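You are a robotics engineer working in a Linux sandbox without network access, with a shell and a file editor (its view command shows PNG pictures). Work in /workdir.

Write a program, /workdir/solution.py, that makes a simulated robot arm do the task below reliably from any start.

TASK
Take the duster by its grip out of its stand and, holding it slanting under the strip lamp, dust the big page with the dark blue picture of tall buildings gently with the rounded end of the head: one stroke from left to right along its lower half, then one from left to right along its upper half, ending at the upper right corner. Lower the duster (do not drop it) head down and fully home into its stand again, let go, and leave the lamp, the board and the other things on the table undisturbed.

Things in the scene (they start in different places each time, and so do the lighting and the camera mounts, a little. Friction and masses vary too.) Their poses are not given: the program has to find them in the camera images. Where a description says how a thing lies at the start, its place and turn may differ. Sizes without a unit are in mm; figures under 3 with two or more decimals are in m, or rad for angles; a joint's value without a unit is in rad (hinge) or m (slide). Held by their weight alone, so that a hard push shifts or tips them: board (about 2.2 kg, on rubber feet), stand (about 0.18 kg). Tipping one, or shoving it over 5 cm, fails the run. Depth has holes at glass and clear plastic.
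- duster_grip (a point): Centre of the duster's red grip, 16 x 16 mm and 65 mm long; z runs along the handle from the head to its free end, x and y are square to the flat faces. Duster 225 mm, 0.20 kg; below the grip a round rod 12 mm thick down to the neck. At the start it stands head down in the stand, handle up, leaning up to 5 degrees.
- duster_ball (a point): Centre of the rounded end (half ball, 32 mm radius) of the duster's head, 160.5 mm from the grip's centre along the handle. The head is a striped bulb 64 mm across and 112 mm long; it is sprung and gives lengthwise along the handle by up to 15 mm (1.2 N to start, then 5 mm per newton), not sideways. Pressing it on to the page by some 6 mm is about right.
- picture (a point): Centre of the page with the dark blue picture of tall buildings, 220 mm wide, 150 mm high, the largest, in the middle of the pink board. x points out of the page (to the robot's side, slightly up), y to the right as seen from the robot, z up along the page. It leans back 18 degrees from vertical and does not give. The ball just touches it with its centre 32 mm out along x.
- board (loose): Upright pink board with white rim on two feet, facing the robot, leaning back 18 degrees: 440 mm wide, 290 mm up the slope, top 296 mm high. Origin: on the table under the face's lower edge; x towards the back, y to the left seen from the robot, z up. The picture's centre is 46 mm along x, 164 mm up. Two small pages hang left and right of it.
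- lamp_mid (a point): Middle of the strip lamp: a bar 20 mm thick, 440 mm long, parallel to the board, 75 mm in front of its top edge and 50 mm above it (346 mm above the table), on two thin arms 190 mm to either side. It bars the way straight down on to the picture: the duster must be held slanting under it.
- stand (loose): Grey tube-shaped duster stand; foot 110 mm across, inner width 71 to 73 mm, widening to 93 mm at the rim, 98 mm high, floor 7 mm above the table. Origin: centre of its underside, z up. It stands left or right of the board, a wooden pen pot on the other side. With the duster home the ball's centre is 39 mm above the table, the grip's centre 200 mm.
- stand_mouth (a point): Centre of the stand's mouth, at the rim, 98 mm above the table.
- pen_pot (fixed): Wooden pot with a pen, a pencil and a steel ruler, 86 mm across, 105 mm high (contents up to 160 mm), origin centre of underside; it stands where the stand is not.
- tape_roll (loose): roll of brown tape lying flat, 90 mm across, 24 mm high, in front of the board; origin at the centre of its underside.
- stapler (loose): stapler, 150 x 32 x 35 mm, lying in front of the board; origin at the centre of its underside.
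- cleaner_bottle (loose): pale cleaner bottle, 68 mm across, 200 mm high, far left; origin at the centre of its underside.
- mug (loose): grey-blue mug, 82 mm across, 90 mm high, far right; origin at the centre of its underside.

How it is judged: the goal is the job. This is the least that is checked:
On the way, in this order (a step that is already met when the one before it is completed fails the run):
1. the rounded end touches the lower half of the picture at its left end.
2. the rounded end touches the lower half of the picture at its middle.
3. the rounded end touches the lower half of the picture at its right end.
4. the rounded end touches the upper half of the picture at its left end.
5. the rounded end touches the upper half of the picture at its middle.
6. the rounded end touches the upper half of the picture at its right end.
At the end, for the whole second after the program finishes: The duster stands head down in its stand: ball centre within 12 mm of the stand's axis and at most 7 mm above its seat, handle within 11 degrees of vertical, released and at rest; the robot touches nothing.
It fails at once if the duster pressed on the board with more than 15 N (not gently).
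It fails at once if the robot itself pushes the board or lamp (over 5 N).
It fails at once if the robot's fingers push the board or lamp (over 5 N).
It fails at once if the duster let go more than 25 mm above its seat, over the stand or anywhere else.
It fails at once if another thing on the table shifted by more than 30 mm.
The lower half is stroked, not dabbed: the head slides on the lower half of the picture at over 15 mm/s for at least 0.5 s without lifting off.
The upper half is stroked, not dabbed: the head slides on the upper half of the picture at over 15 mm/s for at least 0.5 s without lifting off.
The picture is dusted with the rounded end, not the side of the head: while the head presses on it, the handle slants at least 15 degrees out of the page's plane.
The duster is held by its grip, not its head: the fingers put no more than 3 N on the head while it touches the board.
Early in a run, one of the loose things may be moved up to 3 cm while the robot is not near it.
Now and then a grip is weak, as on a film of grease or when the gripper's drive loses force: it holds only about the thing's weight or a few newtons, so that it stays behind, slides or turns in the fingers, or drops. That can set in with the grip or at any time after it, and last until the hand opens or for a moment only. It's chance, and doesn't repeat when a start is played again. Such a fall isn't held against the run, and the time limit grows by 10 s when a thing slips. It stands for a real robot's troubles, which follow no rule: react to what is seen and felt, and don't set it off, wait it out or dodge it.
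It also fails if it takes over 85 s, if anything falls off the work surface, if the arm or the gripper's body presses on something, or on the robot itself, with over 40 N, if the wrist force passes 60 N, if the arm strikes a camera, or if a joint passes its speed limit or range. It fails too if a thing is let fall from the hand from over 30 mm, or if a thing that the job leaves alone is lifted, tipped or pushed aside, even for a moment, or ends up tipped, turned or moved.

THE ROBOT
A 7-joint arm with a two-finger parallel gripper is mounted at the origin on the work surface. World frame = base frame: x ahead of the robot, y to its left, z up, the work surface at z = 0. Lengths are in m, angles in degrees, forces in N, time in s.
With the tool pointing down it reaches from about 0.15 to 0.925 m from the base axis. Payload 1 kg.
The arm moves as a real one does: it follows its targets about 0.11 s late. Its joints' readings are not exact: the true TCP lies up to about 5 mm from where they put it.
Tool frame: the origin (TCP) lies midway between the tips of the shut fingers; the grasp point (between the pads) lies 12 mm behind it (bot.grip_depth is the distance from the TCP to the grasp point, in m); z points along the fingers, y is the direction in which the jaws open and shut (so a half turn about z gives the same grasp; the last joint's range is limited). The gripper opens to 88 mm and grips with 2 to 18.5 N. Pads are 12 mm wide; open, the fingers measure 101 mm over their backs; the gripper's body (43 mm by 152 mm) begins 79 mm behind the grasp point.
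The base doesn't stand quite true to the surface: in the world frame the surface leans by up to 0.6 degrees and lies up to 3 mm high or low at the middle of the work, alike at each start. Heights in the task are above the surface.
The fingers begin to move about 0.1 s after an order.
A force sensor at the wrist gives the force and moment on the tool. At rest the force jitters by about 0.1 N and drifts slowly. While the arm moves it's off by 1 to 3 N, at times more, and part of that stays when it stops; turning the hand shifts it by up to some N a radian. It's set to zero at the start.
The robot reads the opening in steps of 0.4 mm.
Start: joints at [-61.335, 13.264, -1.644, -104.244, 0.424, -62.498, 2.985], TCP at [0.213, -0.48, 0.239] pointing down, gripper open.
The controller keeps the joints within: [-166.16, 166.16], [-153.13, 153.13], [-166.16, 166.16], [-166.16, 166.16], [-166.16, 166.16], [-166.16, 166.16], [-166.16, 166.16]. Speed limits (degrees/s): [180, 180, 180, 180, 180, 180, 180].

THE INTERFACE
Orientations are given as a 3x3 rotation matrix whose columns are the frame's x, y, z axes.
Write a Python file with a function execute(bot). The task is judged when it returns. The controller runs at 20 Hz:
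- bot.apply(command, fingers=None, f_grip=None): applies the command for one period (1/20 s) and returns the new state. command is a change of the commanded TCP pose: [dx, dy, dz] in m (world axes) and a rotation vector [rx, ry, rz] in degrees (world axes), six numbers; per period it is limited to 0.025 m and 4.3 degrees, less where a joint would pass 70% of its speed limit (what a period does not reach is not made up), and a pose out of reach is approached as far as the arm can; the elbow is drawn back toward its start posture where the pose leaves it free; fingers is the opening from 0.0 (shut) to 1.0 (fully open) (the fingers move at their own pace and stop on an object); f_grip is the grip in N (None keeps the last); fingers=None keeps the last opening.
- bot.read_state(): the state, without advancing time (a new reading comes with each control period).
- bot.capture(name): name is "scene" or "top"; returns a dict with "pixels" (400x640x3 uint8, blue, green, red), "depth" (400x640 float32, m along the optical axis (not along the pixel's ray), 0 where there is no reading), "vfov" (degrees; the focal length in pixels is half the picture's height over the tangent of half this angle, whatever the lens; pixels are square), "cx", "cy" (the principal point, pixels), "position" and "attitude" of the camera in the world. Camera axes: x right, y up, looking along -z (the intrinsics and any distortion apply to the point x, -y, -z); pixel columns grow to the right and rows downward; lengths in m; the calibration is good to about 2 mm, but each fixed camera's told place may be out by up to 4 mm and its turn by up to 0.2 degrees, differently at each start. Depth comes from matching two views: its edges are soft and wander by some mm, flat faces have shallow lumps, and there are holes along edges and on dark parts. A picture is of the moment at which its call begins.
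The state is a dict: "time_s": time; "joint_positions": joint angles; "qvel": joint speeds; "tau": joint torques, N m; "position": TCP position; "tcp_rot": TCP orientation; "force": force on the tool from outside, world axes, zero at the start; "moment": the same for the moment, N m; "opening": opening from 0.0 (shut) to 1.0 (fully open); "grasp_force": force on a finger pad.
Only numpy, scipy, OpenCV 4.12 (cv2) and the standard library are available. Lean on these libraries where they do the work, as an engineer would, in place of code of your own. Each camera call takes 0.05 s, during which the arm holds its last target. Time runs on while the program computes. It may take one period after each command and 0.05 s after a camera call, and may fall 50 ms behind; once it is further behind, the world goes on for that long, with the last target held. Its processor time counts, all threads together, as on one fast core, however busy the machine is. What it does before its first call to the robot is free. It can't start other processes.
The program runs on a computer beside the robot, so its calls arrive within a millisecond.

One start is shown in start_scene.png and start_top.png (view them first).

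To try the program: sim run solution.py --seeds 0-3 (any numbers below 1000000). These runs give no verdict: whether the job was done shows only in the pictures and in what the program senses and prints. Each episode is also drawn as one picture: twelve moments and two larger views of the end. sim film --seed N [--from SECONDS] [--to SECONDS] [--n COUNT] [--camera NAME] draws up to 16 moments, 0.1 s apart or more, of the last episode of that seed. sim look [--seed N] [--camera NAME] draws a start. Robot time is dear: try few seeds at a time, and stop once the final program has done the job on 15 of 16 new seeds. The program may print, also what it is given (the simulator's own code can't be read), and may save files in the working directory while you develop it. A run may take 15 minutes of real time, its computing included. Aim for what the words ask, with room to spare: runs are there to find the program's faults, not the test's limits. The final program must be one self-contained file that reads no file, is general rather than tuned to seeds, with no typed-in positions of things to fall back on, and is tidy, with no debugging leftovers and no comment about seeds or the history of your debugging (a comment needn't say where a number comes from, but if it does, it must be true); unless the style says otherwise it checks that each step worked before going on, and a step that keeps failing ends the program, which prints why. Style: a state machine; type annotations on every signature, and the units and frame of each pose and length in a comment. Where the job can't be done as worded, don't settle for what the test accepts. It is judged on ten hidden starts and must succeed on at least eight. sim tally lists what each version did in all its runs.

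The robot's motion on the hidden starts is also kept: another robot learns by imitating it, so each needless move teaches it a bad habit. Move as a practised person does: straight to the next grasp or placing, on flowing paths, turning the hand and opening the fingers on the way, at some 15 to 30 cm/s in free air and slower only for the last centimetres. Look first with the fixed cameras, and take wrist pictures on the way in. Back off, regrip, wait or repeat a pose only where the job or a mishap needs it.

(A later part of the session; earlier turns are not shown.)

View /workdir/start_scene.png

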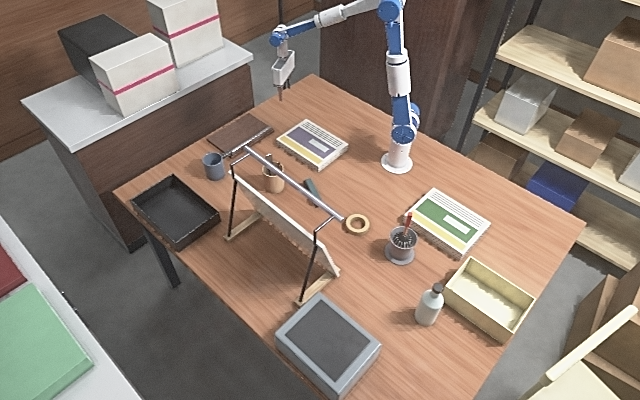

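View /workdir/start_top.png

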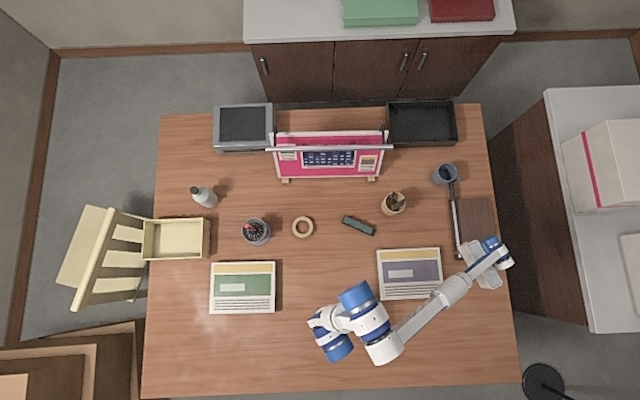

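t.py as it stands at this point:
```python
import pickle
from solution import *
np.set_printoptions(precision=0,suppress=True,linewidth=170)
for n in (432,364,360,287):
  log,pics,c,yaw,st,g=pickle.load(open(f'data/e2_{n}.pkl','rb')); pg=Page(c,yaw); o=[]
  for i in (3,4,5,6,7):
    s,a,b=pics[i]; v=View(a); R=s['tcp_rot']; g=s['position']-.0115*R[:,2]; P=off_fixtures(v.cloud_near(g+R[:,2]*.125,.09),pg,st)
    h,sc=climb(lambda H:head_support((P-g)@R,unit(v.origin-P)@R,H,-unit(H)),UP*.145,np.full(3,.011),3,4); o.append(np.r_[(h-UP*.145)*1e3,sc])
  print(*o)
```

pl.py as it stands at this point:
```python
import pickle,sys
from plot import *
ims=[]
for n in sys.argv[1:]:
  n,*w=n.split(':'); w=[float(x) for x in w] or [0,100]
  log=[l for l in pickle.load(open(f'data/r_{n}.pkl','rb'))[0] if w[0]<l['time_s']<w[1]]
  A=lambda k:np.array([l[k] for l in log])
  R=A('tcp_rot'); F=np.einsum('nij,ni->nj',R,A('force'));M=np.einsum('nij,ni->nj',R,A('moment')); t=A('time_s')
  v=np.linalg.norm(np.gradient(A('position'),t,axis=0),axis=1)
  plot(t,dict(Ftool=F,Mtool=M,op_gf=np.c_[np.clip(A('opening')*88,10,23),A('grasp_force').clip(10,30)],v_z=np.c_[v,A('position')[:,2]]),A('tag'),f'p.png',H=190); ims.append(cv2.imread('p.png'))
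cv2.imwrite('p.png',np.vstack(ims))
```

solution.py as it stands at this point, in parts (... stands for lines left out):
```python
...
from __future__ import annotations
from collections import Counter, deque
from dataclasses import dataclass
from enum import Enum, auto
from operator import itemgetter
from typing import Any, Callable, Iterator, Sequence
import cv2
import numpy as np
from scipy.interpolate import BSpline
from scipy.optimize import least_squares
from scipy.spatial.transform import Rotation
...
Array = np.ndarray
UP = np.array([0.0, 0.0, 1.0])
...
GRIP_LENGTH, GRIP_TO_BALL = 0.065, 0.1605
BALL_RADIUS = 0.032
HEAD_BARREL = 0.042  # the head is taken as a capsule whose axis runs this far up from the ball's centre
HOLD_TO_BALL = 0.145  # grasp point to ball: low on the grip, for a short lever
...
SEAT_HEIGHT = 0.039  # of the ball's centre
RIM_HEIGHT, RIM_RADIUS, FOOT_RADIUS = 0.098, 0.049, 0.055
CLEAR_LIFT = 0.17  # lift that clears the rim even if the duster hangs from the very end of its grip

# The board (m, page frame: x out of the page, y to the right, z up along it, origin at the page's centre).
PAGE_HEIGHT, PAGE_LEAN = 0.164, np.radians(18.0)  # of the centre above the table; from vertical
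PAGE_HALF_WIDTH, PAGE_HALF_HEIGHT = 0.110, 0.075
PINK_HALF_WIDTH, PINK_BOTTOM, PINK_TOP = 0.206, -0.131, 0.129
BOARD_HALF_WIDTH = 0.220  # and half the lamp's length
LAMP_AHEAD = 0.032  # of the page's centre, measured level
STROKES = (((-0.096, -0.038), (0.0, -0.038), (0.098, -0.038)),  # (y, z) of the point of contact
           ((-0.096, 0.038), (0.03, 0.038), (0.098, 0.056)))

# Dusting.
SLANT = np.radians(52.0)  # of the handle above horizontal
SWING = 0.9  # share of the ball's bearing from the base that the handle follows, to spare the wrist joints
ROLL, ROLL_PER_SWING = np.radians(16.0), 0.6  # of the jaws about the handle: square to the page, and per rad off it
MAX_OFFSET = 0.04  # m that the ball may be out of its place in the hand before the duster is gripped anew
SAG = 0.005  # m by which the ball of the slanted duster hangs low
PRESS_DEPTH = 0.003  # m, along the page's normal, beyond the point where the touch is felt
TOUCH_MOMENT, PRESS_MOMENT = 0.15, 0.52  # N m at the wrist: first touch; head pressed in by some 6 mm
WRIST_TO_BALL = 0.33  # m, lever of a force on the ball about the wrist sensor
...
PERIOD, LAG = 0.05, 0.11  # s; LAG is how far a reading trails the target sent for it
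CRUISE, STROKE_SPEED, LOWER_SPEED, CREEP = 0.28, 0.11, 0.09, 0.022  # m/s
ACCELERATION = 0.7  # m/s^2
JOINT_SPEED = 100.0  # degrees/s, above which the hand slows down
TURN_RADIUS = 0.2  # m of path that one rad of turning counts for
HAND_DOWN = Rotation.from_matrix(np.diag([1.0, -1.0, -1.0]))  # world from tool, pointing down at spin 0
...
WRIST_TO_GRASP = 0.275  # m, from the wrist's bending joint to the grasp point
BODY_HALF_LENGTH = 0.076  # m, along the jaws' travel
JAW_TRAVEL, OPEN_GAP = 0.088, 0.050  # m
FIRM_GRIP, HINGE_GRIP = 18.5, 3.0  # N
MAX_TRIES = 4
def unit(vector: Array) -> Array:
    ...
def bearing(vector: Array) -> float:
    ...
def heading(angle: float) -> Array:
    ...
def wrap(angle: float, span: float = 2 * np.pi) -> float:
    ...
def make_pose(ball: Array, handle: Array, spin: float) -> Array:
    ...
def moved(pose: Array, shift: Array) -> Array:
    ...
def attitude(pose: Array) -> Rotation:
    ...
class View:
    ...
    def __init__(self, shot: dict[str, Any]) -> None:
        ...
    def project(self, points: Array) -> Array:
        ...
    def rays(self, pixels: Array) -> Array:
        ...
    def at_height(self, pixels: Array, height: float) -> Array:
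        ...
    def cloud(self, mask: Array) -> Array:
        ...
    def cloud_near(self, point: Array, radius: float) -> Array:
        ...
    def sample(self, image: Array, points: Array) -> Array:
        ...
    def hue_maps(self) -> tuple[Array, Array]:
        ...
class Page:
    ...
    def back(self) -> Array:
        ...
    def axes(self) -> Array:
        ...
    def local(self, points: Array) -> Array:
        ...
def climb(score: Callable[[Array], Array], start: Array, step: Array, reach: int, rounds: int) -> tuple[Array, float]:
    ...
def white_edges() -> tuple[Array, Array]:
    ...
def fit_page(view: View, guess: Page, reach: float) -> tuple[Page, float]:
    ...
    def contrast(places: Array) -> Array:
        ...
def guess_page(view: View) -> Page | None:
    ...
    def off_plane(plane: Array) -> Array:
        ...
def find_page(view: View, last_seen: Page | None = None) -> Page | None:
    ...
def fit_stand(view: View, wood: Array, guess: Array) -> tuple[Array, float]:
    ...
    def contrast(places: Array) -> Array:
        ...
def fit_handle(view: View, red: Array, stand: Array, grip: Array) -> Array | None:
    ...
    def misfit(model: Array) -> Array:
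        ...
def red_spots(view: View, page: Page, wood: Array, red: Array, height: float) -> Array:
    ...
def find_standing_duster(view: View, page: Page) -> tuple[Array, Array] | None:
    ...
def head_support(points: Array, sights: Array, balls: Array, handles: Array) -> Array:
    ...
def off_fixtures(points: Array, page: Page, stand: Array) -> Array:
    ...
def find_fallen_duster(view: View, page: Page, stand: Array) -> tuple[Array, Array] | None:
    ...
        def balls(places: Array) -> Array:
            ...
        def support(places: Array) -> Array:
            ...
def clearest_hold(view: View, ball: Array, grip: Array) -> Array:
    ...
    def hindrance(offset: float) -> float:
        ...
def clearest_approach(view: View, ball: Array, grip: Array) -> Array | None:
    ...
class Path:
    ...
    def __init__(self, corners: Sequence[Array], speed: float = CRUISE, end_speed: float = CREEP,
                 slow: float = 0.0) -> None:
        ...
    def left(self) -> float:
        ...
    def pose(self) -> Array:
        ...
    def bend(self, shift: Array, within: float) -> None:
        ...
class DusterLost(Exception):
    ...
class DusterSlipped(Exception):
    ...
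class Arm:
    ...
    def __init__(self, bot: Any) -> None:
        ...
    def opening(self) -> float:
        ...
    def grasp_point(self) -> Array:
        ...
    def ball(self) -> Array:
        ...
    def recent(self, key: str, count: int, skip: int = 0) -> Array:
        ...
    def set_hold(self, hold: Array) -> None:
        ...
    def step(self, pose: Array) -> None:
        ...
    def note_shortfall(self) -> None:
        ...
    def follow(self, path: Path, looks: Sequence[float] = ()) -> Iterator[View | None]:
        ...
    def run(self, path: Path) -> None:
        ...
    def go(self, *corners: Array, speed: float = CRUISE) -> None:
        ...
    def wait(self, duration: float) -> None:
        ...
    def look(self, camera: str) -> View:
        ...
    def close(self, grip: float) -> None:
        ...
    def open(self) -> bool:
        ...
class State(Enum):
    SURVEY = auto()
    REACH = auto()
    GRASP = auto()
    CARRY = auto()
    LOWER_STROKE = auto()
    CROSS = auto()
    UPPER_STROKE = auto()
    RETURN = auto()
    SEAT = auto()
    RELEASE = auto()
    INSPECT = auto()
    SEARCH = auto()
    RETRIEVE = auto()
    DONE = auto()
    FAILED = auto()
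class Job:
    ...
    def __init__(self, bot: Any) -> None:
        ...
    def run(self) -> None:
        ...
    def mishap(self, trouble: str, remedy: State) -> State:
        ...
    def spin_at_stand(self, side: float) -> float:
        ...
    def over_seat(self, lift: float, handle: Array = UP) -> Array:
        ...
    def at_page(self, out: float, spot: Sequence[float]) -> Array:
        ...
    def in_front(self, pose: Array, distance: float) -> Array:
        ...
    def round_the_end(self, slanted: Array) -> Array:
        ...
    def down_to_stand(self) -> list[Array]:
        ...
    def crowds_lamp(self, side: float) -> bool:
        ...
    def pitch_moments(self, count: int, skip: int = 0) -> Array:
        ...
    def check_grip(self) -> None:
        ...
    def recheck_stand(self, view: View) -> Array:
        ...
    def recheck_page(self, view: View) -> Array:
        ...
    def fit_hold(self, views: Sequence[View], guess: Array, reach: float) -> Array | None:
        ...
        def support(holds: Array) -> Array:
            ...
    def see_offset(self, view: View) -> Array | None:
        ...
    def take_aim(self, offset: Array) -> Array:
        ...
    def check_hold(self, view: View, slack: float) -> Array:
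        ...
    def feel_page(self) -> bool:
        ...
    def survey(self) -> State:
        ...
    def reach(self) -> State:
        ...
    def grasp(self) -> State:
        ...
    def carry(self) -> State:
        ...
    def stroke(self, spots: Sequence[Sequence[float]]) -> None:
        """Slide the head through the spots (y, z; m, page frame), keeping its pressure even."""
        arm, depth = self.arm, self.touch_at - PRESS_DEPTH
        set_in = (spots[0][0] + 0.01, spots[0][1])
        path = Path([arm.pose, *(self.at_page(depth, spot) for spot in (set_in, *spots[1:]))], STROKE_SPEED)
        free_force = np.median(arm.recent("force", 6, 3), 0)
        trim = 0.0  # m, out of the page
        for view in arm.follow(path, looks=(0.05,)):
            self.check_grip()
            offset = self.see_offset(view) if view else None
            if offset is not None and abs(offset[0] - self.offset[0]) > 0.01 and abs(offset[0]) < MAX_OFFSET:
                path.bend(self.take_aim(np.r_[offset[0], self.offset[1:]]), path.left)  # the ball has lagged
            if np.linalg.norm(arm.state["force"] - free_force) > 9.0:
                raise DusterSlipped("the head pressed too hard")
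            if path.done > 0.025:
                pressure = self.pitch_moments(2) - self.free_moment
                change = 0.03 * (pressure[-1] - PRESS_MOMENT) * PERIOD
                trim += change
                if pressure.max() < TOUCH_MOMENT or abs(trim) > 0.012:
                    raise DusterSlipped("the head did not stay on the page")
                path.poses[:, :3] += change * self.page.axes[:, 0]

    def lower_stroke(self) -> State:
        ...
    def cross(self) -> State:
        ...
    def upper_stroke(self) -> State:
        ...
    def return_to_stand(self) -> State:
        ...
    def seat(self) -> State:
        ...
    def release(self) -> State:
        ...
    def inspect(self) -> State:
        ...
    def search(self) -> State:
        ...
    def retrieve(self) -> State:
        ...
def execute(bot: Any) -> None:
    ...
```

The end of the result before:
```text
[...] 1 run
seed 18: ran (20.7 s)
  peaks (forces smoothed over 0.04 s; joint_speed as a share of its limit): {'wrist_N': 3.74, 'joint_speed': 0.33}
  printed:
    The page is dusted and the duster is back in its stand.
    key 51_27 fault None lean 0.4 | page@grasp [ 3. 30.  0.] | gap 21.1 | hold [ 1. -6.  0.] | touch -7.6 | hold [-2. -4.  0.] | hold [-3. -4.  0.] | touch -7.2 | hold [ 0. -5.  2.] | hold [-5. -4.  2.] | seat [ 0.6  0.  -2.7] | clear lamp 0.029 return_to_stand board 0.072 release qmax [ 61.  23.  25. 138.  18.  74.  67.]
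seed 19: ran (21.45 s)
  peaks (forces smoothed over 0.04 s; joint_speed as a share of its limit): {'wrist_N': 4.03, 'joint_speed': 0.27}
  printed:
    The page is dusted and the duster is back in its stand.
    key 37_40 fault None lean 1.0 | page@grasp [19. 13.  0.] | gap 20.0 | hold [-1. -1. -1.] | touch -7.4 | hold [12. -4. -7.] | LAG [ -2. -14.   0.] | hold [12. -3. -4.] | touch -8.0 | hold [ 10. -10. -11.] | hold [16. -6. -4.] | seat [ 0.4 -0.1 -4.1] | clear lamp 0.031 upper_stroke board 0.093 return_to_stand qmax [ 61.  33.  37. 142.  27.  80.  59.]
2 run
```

```bash
cd /workdir; rm data/r_*; python3 mk.py; sim run dev.py --seeds 200-205 | grep -v drawn; cat > t.py <<'E'
import pickle,glob
from solution import *
np.set_printoptions(precision=0,suppress=True,linewidth=170)
rows=[]
for f in sorted(glob.glob('data/r_*')):
    log,pics,c,yaw,st=pickle.load(open(f,'rb')); T=[p for p in pics if p[1]=='top']; end=View(T[-1][3]); pg=find_page(end); o=[]; r=[]
    for tag in ('lower_stroke','upper_stroke'):
        L=[l for l in log if l['tag']==tag]; B=pg.local(np.array([l['position']+l['tcp_rot'][:,2]*.1335 for l in L]))*1e3; i=log.index(L[0]) if 0 else [k for k,l in enumerate(log) if l['tag']==tag][0]
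        ax=lambda L:np.mean([l['force']@l['tcp_rot'][:,2] for l in L]); o+=[B[0,1:],B[-1,1:],'%.1fN'%(ax(log[i-9:i-3])-ax(L[5:]))]
        v=View([p for p in T if p[0]==tag][0][3]); u0,v0=v.project(pg.centre).round().astype(int); r.append(cv2.resize(v.bgr[v0-25:v0+45,u0-60:u0+60].astype('u1'),None,fx=3,fy=3,interpolation=cv2.INTER_CUBIC))
    print(f[7:-4],*o,'board since touch',(pg.centre-find_page(View([p for p in T if p[0]=='carry'][-1][3])).centre)*1e3,'stand',(fit_stand(end,end.hue_maps()[0],st)[0]-find_standing_duster(View(T[0][3]),find_page(View(T[0][3])))[0])*1e3)
    a=[p for p in T if p[0]=='grasp'][0][3]['pixels']; r+=[cv2.resize(x[130:300,170:490],(395,210)) for x in (a,T[-1][3]['pixels'])]; rows.append(np.hstack(r))
cv2.imwrite('d.png',np.vstack(rows))
E
python3 t.py
```

View /workdir/d.png

```text
seed 200: ran (41.26 s, 0.06 s of it while the program computed)
  peaks (forces smoothed over 0.04 s; joint_speed as a share of its limit): {'wrist_N': 4.62, 'joint_speed': 0.46}
  printed:
    11.5 s: the duster has shifted in the hand; going to INSPECT.
    The page is dusted and the duster is back in its stand.
    key 50_43 fault None lean 0.2 | page@grasp [-26.  -2.   0.] | gap 20.0 | hold [-1. -4. -7.] | touch -10.9 | hold [ 43. -15. -27.] | hold [ 43. -17. -29.] | hold [ 69.  -7. -18.] | seat [ 0.4 -0.4  2. ] | gap 15.8 | hold [-4. -4. -4.] | touch -10.8 | hold [ -0. -10.  -4.] | hold [ -4. -10.  -5.] | touch -11.3 | hold [ -5. -11.  -9.] | hold [-6. -8. -5.] | seat [ 0.5  0.2 -2.5] | clear lamp 0.027 upper_stroke board 0.044 inspect qmax [ 61.  40.  29. 138.  29. 104.  68.]
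seed 201: ran (22.15 s)
  peaks (forces smoothed over 0.04 s; joint_speed as a share of its limit): {'wrist_N': 3.98, 'joint_speed': 0.32}
  printed:
    The page is dusted and the duster is back in its stand.
    key 49_42 fault None lean 0.6 | page@grasp [-10. -19.   0.] | gap 20.3 | hold [ 1. -1. -4.] | touch -7.2 | hold [ -1. -10.  -5.] | hold [ 1. -6. -4.] | touch -7.5 | hold [  1. -10.  -4.] | hold [ 3. -5. -2.] | seat [ 0.4  0.  -2.8] | clear lamp 0.030 return_to_stand board 0.103 return_to_stand qmax [ 61.  38.  37. 145.  28.  77.  61.]
seed 202: ran (18.9 s)
  peaks (forces smoothed over 0.04 s; joint_speed as a share of its limit): {'wrist_N': 3.46, 'joint_speed': 0.39}
  printed:
    The page is dusted and the duster is back in its stand.
    key 48_-40 fault None lean 0.4 | gap 20.0 | page@carry [-16.  14.   0.] | hold [6. 4. 3.] | touch -4.7 | hold [5. 7. 3.] | hold [5. 7. 3.] | touch -5.0 | hold [ 7.  8. -2.] | hold [5. 7. 0.] | seat [ 0.4 -1.2 -1.7] | clear lamp 0.031 return_to_stand board 0.091 carry qmax [ 61.  28.  39. 139.  23.  76. 118.]
seed 203: ran (21.05 s)
  peaks (forces smoothed over 0.04 s; joint_speed as a share of its limit): {'wrist_N': 3.9, 'joint_speed': 0.29}
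  printed:
    The page is dusted and the duster is back in its stand.
    key 48_28 fault None lean 0.7 | page@grasp [21.  2.  0.] | gap 17.7 | hold [-4. -7.  1.] | touch -8.9 | hold [  5. -10.  -5.] | hold [  4. -12.  -3.] | touch -9.5 | hold [  0. -12.  -7.] | hold [ 0. -8. -3.] | seat [ 1.7 -1.8 -2.8] | clear lamp 0.028 return_to_stand board 0.110 return_to_stand qmax [ 61.  20.  26. 136.  19.  74.  72.]
seed 204: ran (18.95 s)
  peaks (forces smoothed over 0.04 s; joint_speed as a share of its limit): {'wrist_N': 3.51, 'joint_speed': 0.39}
  printed:
    The page is dusted and the duster is back in its stand.
    key 52_-34 fault None lean 0.7 | page@grasp [ 16. -22.   0.] | gap 21.1 | hold [ 6.  4. -1.] | touch -4.5 | hold [4. 1. 4.] | hold [3. 3. 4.] | touch -3.9 | hold [ 2.  4. -1.] | hold [7. 2. 4.] | seat [ 0.5 -1.2 -1.7] | clear lamp 0.033 return_to_stand board 0.104 carry qmax [ 61.  28.  36. 140.  24.  76. 119.]
seed 205: ran (20.6 s)
  peaks (forces smoothed over 0.04 s; joint_speed as a share of its limit): {'wrist_N': 4.04, 'joint_speed': 0.31}
  printed:
    The page is dusted and the duster is back in its stand.
    key 37_31 fault None lean 0.6 | page@grasp [-8. 18.  0.] | gap 19.2 | hold [-6. -3.  0.] | touch -6.7 | hold [-0. -2.  3.] | hold [-6. -7.  0.] | touch -7.2 | hold [-0. -4. -4.] | hold [-3. -7. -1.] | seat [ 0.6  0.1 -2.8] | clear lamp 0.030 return_to_stand board 0.092 seat qmax [ 61.  37.  26. 143.  20.  72.  72.]
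6 run
37_31 [-101.  -32.] [ 92. -32.] 2.9N [-99.  44.] [93. 61.] 2.6N board since touch [-0. -0.  0.] stand [-1. -2.  0.]
48_-40 [-100.  -33.] [ 94. -32.] 2.8N [-98.  43.] [94. 61.] 2.0N board since touch [0. 0. 0.] stand [2. 1. 0.]
48_28 [-97. -33.] [ 96. -32.] 2.3N [-88.  43.] [105.  61.] 2.5N board since touch [-0.  0.  0.] stand [-1.  1.  0.]
49_42 [-95. -33.] [ 98. -33.] 2.4N [-93.  43.] [99. 62.] 2.4N board since touch [ 0. -0.  0.] stand [2. 1. 0.]
50_43 [-97. -33.] [ 95. -32.] 2.2N [-97.  43.] [96. 61.] 2.9N board since touch [-0.  0.  0.] stand [-5. -0.  0.]
52_-34 [-100.  -33.] [ 93. -32.] 2.4N [-98.  43.] [94. 61.] 2.3N board since touch [-0. -0.  0.] stand [ 8. -0.  0.]
```

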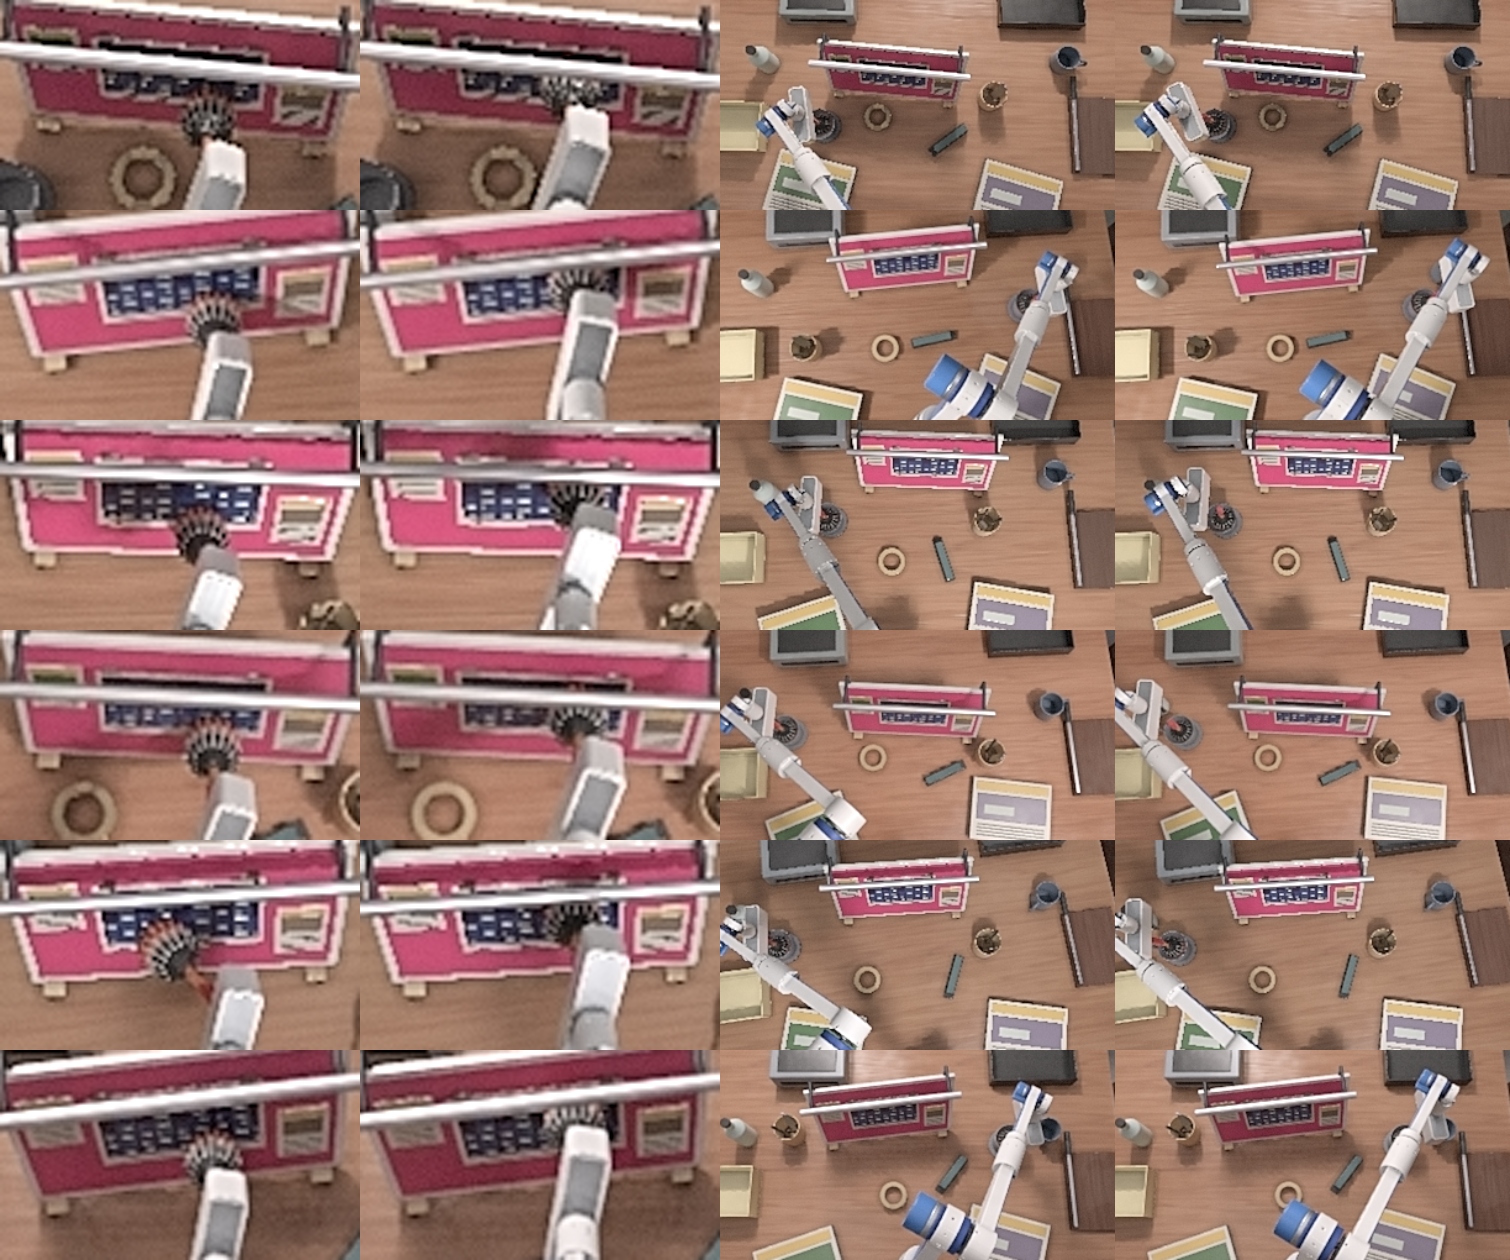

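```bash
cd /workdir; python3 pl.py 50_43:5:20
```

View /workdir/p.png

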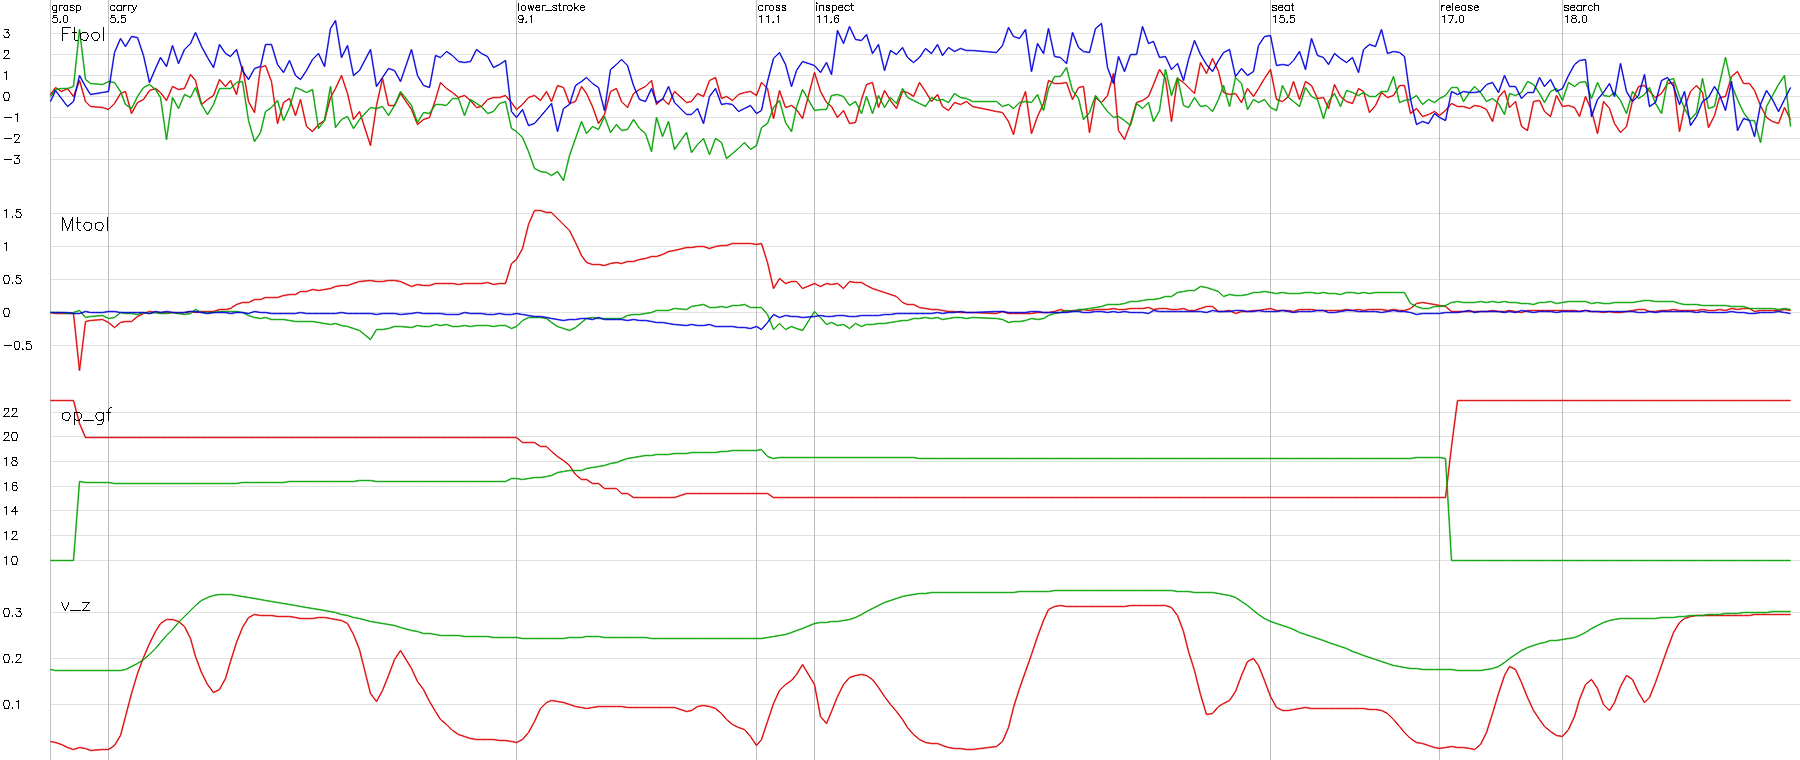

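```bash
cd /workdir; python3 - <<'E'
s=open('solution.py').read()
def rep(a,b):
    global s
    assert s.count(a)==1,a
    s=s.replace(a,b)
rep("STROKES = (((-0.096, -0.038), (0.0, -0.038), (0.098, -0.038)),  # (y, z) of the point of contact\n           ((-0.096, 0.038), (0.03, 0.038), (0.098, 0.056)))",
"""# (y, z) of the point of contact. Each stroke sets off slightly downward, so that the head is pressed in along its
# handle instead of levering on the grip.
STROKES = (((-0.096, -0.032), (-0.090, -0.038), (0.0, -0.038), (0.098, -0.038)),
           ((-0.096, 0.044), (-0.090, 0.038), (0.03, 0.038), (0.098, 0.056)))""")
rep("        set_in = (spots[0][0] + 0.01, spots[0][1])\n","")
rep("for spot in (set_in, *spots[1:]))","for spot in spots[1:])")
open('solution.py','w').write(s)
E
python3 mk.py; sim run dev.py --seeds 200 | grep -v drawn; sim run dev.py --seeds 19 | grep -v drawn; python3 pl.py 50_43:7:17 37_40:7:17
```

View /workdir/p.png

```text
seed 200: ran (41.26 s, 0.06 s of it while the program computed)
  peaks (forces smoothed over 0.04 s; joint_speed as a share of its limit): {'wrist_N': 4.19, 'joint_speed': 0.46}
  printed:
    11.5 s: the duster has shifted in the hand; going to INSPECT.
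    The page is dusted and the duster is back in its stand.
    key 50_43 fault None lean 0.2 | page@grasp [-26.  -2.   0.] | gap 20.0 | hold [-1. -4. -7.] | touch -10.9 | hold [ 43. -15. -26.] | hold [ 43. -11. -26.] | hold [ 69.  -7. -18.] | seat [ 0.4 -0.5  2. ] | gap 15.8 | hold [-4. -4. -4.] | touch -10.9 | hold [ -1. -10.  -4.] | hold [-7. -6. -3.] | touch -11.2 | hold [-5. -9. -9.] | hold [-6. -8. -5.] | seat [ 0.5  0.1 -2.5] | clear lamp 0.027 return_to_stand board 0.044 inspect qmax [ 61.  40.  29. 137.  28. 104.  68.]
1 run
seed 19: ran (21.45 s)
  peaks (forces smoothed over 0.04 s; joint_speed as a share of its limit): {'wrist_N': 3.79, 'joint_speed': 0.27}
  printed:
    The page is dusted and the duster is back in its stand.
    key 37_40 fault None lean 1.0 | page@grasp [19. 13.  0.] | gap 20.0 | hold [-1. -1. -1.] | touch -7.4 | hold [11. -4. -7.] | LAG [ -1. -12.   0.] | hold [11. -3. -4.] | touch -7.8 | hold [ 9. -6. -8.] | hold [14. -6. -4.] | seat [ 0.4 -0.  -4.1] | clear lamp 0.031 return_to_stand board 0.093 return_to_stand qmax [ 61.  33.  36. 141.  26.  79.  59.]
1 run
```

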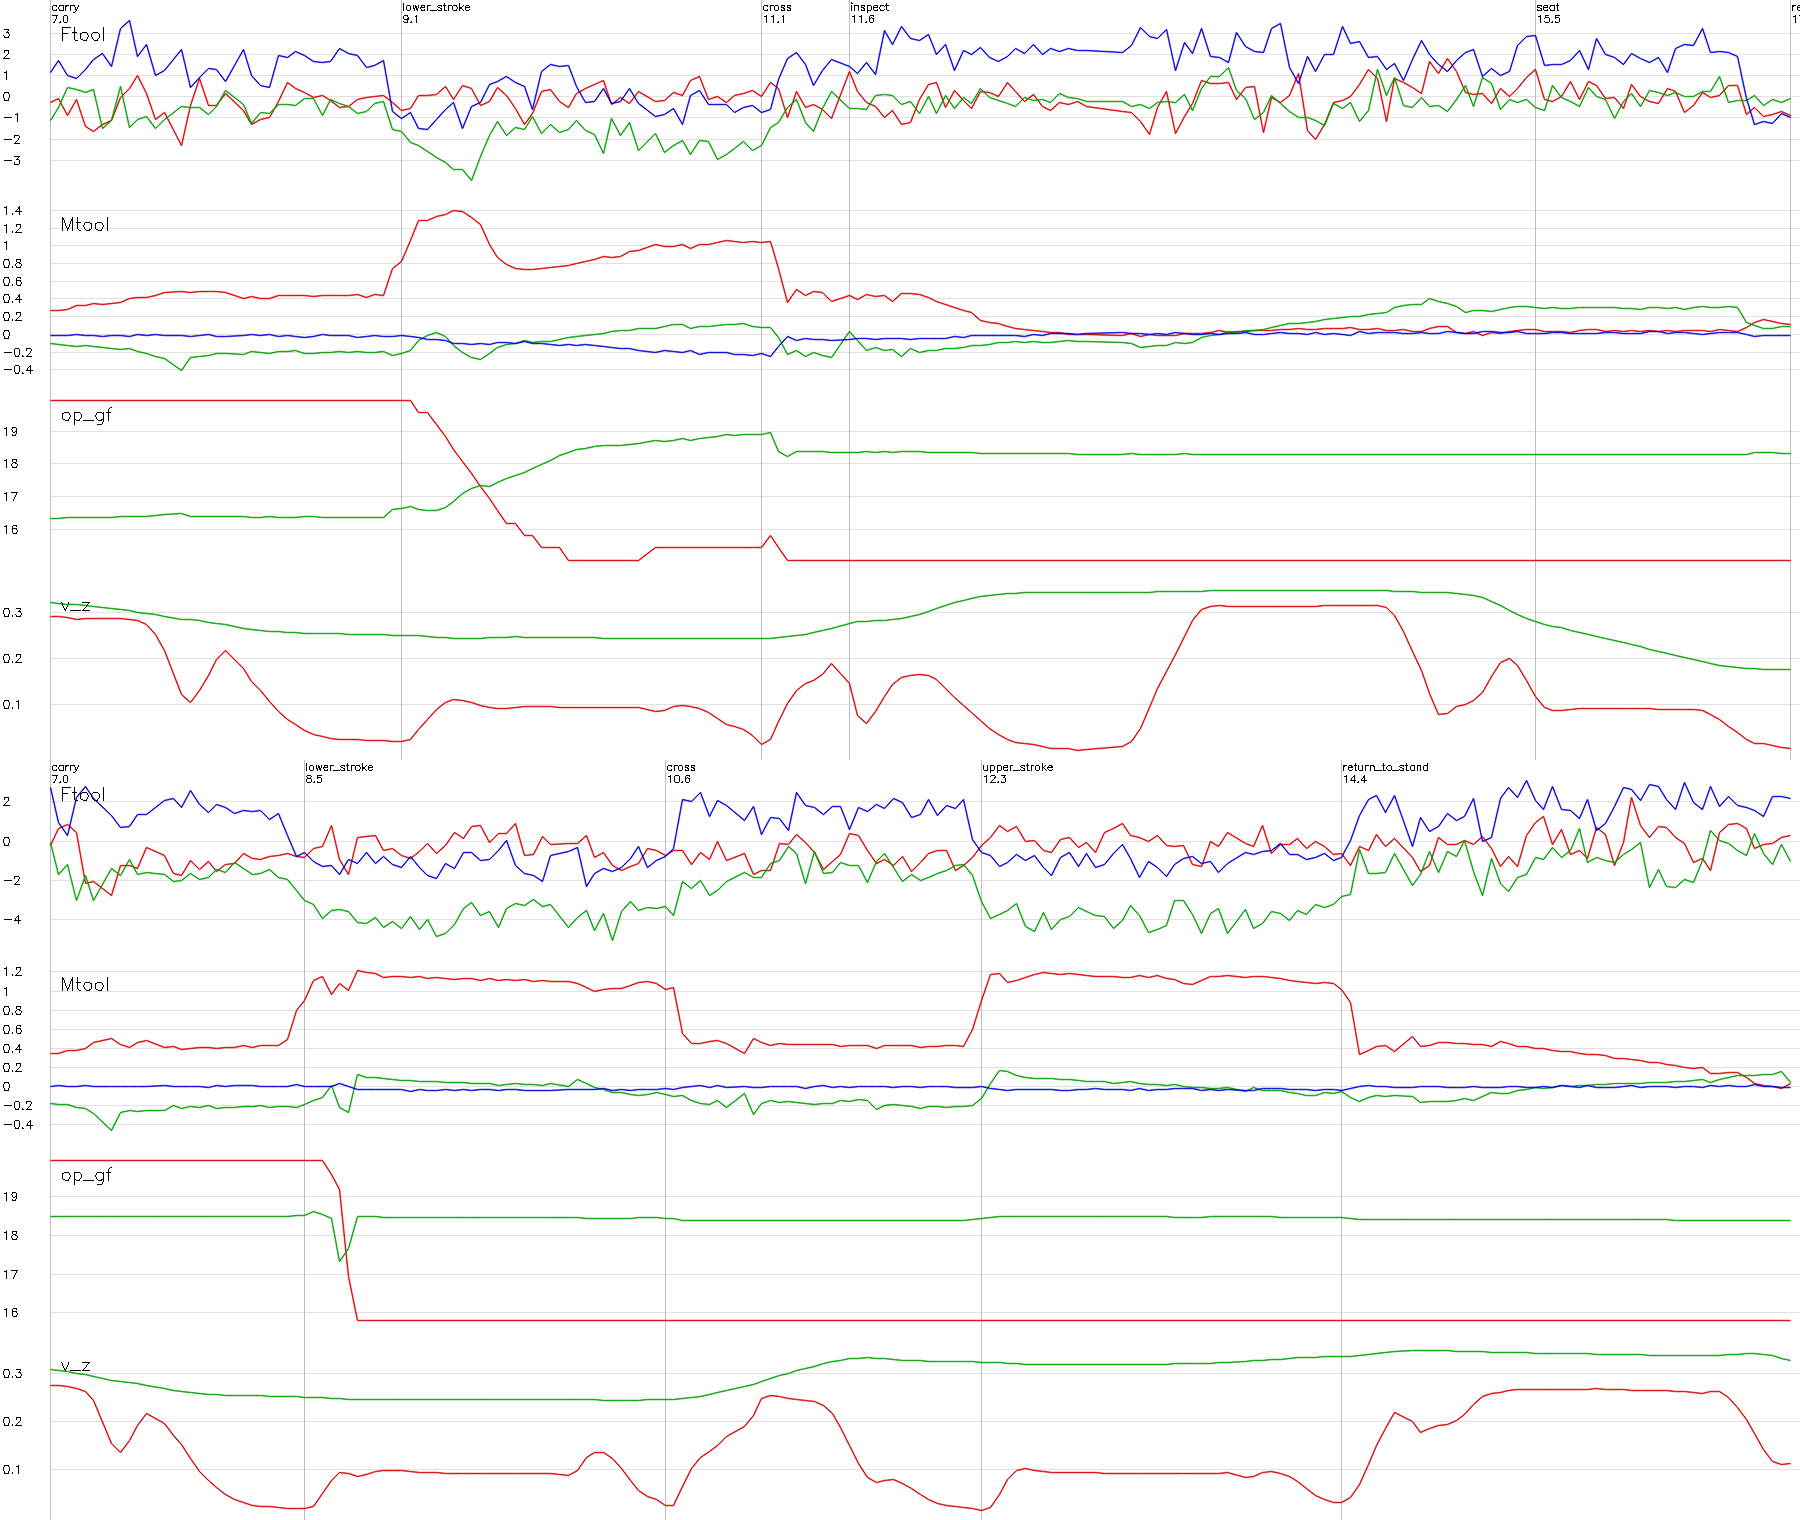

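```bash
cd /workdir; sed -n '1,72p' solution.py; python3 - <<'E'
import ast,re
s=open('solution.py').read(); t=ast.parse(s)
for n in ast.walk(t):
    if isinstance(n,ast.FunctionDef) and (n.returns is None or any(a.annotation is None and a.arg!='self' for a in n.args.args)): print('unannotated',n.name)
names={n.name for n in ast.walk(t) if isinstance(n,ast.FunctionDef)}|set(re.findall(r'\b[A-Z_]{3,}\b',s))|{a.name for n in ast.walk(t) if isinstance(n,ast.ImportFrom) for a in n.names}
print('used once:',[n for n in names if len(re.findall(r'\b'+n+r'\b',s))<2], max(map(len,s.splitlines())))
E
```

```bash
cd /workdir; sim run solution.py --seeds 300-315
```

```text
"""Take the duster from its stand, dust the big page in two strokes, and stand the duster back.

Lengths are in m, angles in rad, forces in N and times in s, in the world frame unless said otherwise.
A "pose" is six numbers that place the duster as the hand holds it, or would hold it: the ball's centre
(m, world), the handle's tilt from upright as a rotation vector (x and y; rad, world), and the spin about
the handle (rad; at 0 the jaws open along world y). A "hold" is where the ball's centre lies in the hand
(m, tool axes, from the grasp point).
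"""
from __future__ import annotations

from collections import Counter, deque
from dataclasses import dataclass
from enum import Enum, auto
from operator import itemgetter
from typing import Any, Callable, Iterator, Sequence

import cv2
import numpy as np
from scipy.interpolate import BSpline
from scipy.optimize import least_squares
from scipy.spatial.transform import Rotation

cv2.setNumThreads(1)

Array = np.ndarray
UP = np.array([0.0, 0.0, 1.0])

# The duster (m, along its handle or across it).
GRIP_LENGTH, GRIP_TO_BALL = 0.065, 0.1605
BALL_RADIUS = 0.032
HEAD_BARREL = 0.042  # the head is taken as a capsule whose axis runs this far up from the ball's centre
HOLD_TO_BALL = 0.145  # grasp point to ball: low on the grip, for a short lever

# The stand (m, from the centre of its underside).
SEAT_HEIGHT = 0.039  # of the ball's centre
RIM_HEIGHT, RIM_RADIUS, FOOT_RADIUS = 0.098, 0.049, 0.055
CLEAR_LIFT = 0.17  # lift that clears the rim even if the duster hangs from the very end of its grip

# The board (m, page frame: x out of the page, y to the right, z up along it, origin at the page's centre).
PAGE_HEIGHT, PAGE_LEAN = 0.164, np.radians(18.0)  # of the centre above the table; from vertical
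PAGE_HALF_WIDTH, PAGE_HALF_HEIGHT = 0.110, 0.075
PINK_HALF_WIDTH, PINK_BOTTOM, PINK_TOP = 0.206, -0.131, 0.129
BOARD_HALF_WIDTH = 0.220  # and half the lamp's length
LAMP_AHEAD = 0.032  # of the page's centre, measured level
# (y, z) of the point of contact. Each stroke sets off slightly downward, so that the head is pressed in along its
# handle instead of levering on the grip.
STROKES = (((-0.096, -0.032), (-0.090, -0.038), (0.0, -0.038), (0.098, -0.038)),
           ((-0.096, 0.044), (-0.090, 0.038), (0.03, 0.038), (0.098, 0.056)))

# Dusting.
SLANT = np.radians(52.0)  # of the handle above horizontal
SWING = 0.9  # share of the ball's bearing from the base that the handle follows, to spare the wrist joints
ROLL, ROLL_PER_SWING = np.radians(16.0), 0.6  # of the jaws about the handle: square to the page, and per rad off it
MAX_OFFSET = 0.04  # m that the ball may be out of its place in the hand before the duster is gripped anew
SAG = 0.005  # m by which the ball of the slanted duster hangs low
PRESS_DEPTH = 0.003  # m, along the page's normal, beyond the point where the touch is felt
TOUCH_MOMENT, PRESS_MOMENT = 0.15, 0.52  # N m at the wrist: first touch; head pressed in by some 6 mm
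WRIST_TO_BALL = 0.33  # m, lever of a force on the ball about the wrist sensor

# Motion.
PERIOD, LAG = 0.05, 0.11  # s; LAG is how far a reading trails the target sent for it
CRUISE, STROKE_SPEED, LOWER_SPEED, CREEP = 0.28, 0.11, 0.09, 0.022  # m/s
ACCELERATION = 0.7  # m/s^2
JOINT_SPEED = 100.0  # degrees/s, above which the hand slows down
TURN_RADIUS = 0.2  # m of path that one rad of turning counts for
HAND_DOWN = Rotation.from_matrix(np.diag([1.0, -1.0, -1.0]))  # world from tool, pointing down at spin 0

# The gripper.
WRIST_TO_GRASP = 0.275  # m, from the wrist's bending joint to the grasp point
BODY_HALF_LENGTH = 0.076  # m, along the jaws' travel
JAW_TRAVEL, OPEN_GAP = 0.088, 0.050  # m
FIRM_GRIP, HINGE_GRIP = 18.5, 3.0  # N
used once: ['BORDER_REPLICATE', 'annotations', 'execute', 'INTER_LINEAR'] 120
```

```text
seed 300: ran (18.4 s)
  peaks (forces smoothed over 0.04 s; joint_speed as a share of its limit): {'wrist_N': 3.8, 'joint_speed': 0.4}
  printed:
    The page is dusted and the duster is back in its stand.
seed 301: ran (18.9 s)
  peaks (forces smoothed over 0.04 s; joint_speed as a share of its limit): {'wrist_N': 3.43, 'joint_speed': 0.39}
  printed:
    The page is dusted and the duster is back in its stand.
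seed 302: ran (23.4 s)
  peaks (forces smoothed over 0.04 s; joint_speed as a share of its limit): {'wrist_N': 3.83, 'joint_speed': 0.3}
  printed:
    The page is dusted and the duster is back in its stand.
seed 303: ran (18.8 s)
  peaks (forces smoothed over 0.04 s; joint_speed as a share of its limit): {'wrist_N': 3.72, 'joint_speed': 0.39}
  printed:
    The page is dusted and the duster is back in its stand.
seed 304: ran (18.55 s)
  peaks (forces smoothed over 0.04 s; joint_speed as a share of its limit): {'wrist_N': 3.59, 'joint_speed': 0.37}
  printed:
    The page is dusted and the duster is back in its stand.
seed 305: ran (21.6 s)
  peaks (forces smoothed over 0.04 s; joint_speed as a share of its limit): {'wrist_N': 3.42, 'joint_speed': 0.28}
  printed:
    The page is dusted and the duster is back in its stand.
seed 306: ran (19.6 s)
  peaks (forces smoothed over 0.04 s; joint_speed as a share of its limit): {'wrist_N': 3.59, 'joint_speed': 0.39}
  printed:
    The page is dusted and the duster is back in its stand.
seed 307: ran (21.3 s)
  peaks (forces smoothed over 0.04 s; joint_speed as a share of its limit): {'wrist_N': 3.56, 'joint_speed': 0.27}
  printed:
    The page is dusted and the duster is back in its stand.
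seed 308: ran (21.1 s)
  peaks (forces smoothed over 0.04 s; joint_speed as a share of its limit): {'wrist_N': 3.6, 'joint_speed': 0.29}
  printed:
    The page is dusted and the duster is back in its stand.
seed 309: ran (21.45 s)
  peaks (forces smoothed over 0.04 s; joint_speed as a share of its limit): {'wrist_N': 3.51, 'joint_speed': 0.25}
  printed:
    The page is dusted and the duster is back in its stand.
seed 310: ran (19.1 s)
  peaks (forces smoothed over 0.04 s; joint_speed as a share of its limit): {'wrist_N': 3.86, 'joint_speed': 0.38}
  printed:
    The page is dusted and the duster is back in its stand.
seed 311: ran (26.85 s)
  peaks (forces smoothed over 0.04 s; joint_speed as a share of its limit): {'wrist_N': 53.94, 'joint_speed': 0.39}
  printed:
    4.4 s: the fingers came down on the grip; going to SEARCH.
    The page is dusted and the duster is back in its stand.
seed 312: ran (20.15 s)
  peaks (forces smoothed over 0.04 s; joint_speed as a share of its limit): {'wrist_N': 3.98, 'joint_speed': 0.38}
  printed:
    The page is dusted and the duster is back in its stand.
seed 313: ran (18.65 s)
  peaks (forces smoothed over 0.04 s; joint_speed as a share of its limit): {'wrist_N': 3.44, 'joint_speed': 0.38}
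  printed:
    The page is dusted and the duster is back in its stand.
seed 314: ran (18.35 s)
  peaks (forces smoothed over 0.04 s; joint_speed as a share of its limit): {'wrist_N': 3.46, 'joint_speed': 0.35}
  printed:
    The page is dusted and the duster is back in its stand.
seed 315: ran (18.7 s)
  peaks (forces smoothed over 0.04 s; joint_speed as a share of its limit): {'wrist_N': 3.34, 'joint_speed': 0.38}
  printed:
    The page is dusted and the duster is back in its stand.
seed 300 drawn, picture: /workdir/pics/film_110_300.png
seed 301 drawn, picture: /workdir/pics/film_110_301.png
seed 302 drawn, picture: /workdir/pics/film_110_302.png
seed 303 drawn, picture: /workdir/pics/film_110_303.png
seed 304 drawn, picture: /workdir/pics/film_110_304.png
seed 305 drawn, picture: /workdir/pics/film_110_305.png
seed 306 drawn, picture: /workdir/pics/film_110_306.png
seed 307 drawn, picture: /workdir/pics/film_110_307.png
seed 308 drawn, picture: /workdir/pics/film_110_308.png
seed 309 drawn, picture: /workdir/pics/film_110_309.png
seed 310 drawn, picture: /workdir/pics/film_110_310.png
seed 311 drawn, picture: /workdir/pics/film_110_311.png
seed 312 drawn, picture: /workdir/pics/film_110_312.png
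seed 313 drawn, picture: /workdir/pics/film_110_313.png
seed 314 drawn, picture: /workdir/pics/film_110_314.png
seed 315 drawn, picture: /workdir/pics/film_110_315.png
16 run
```

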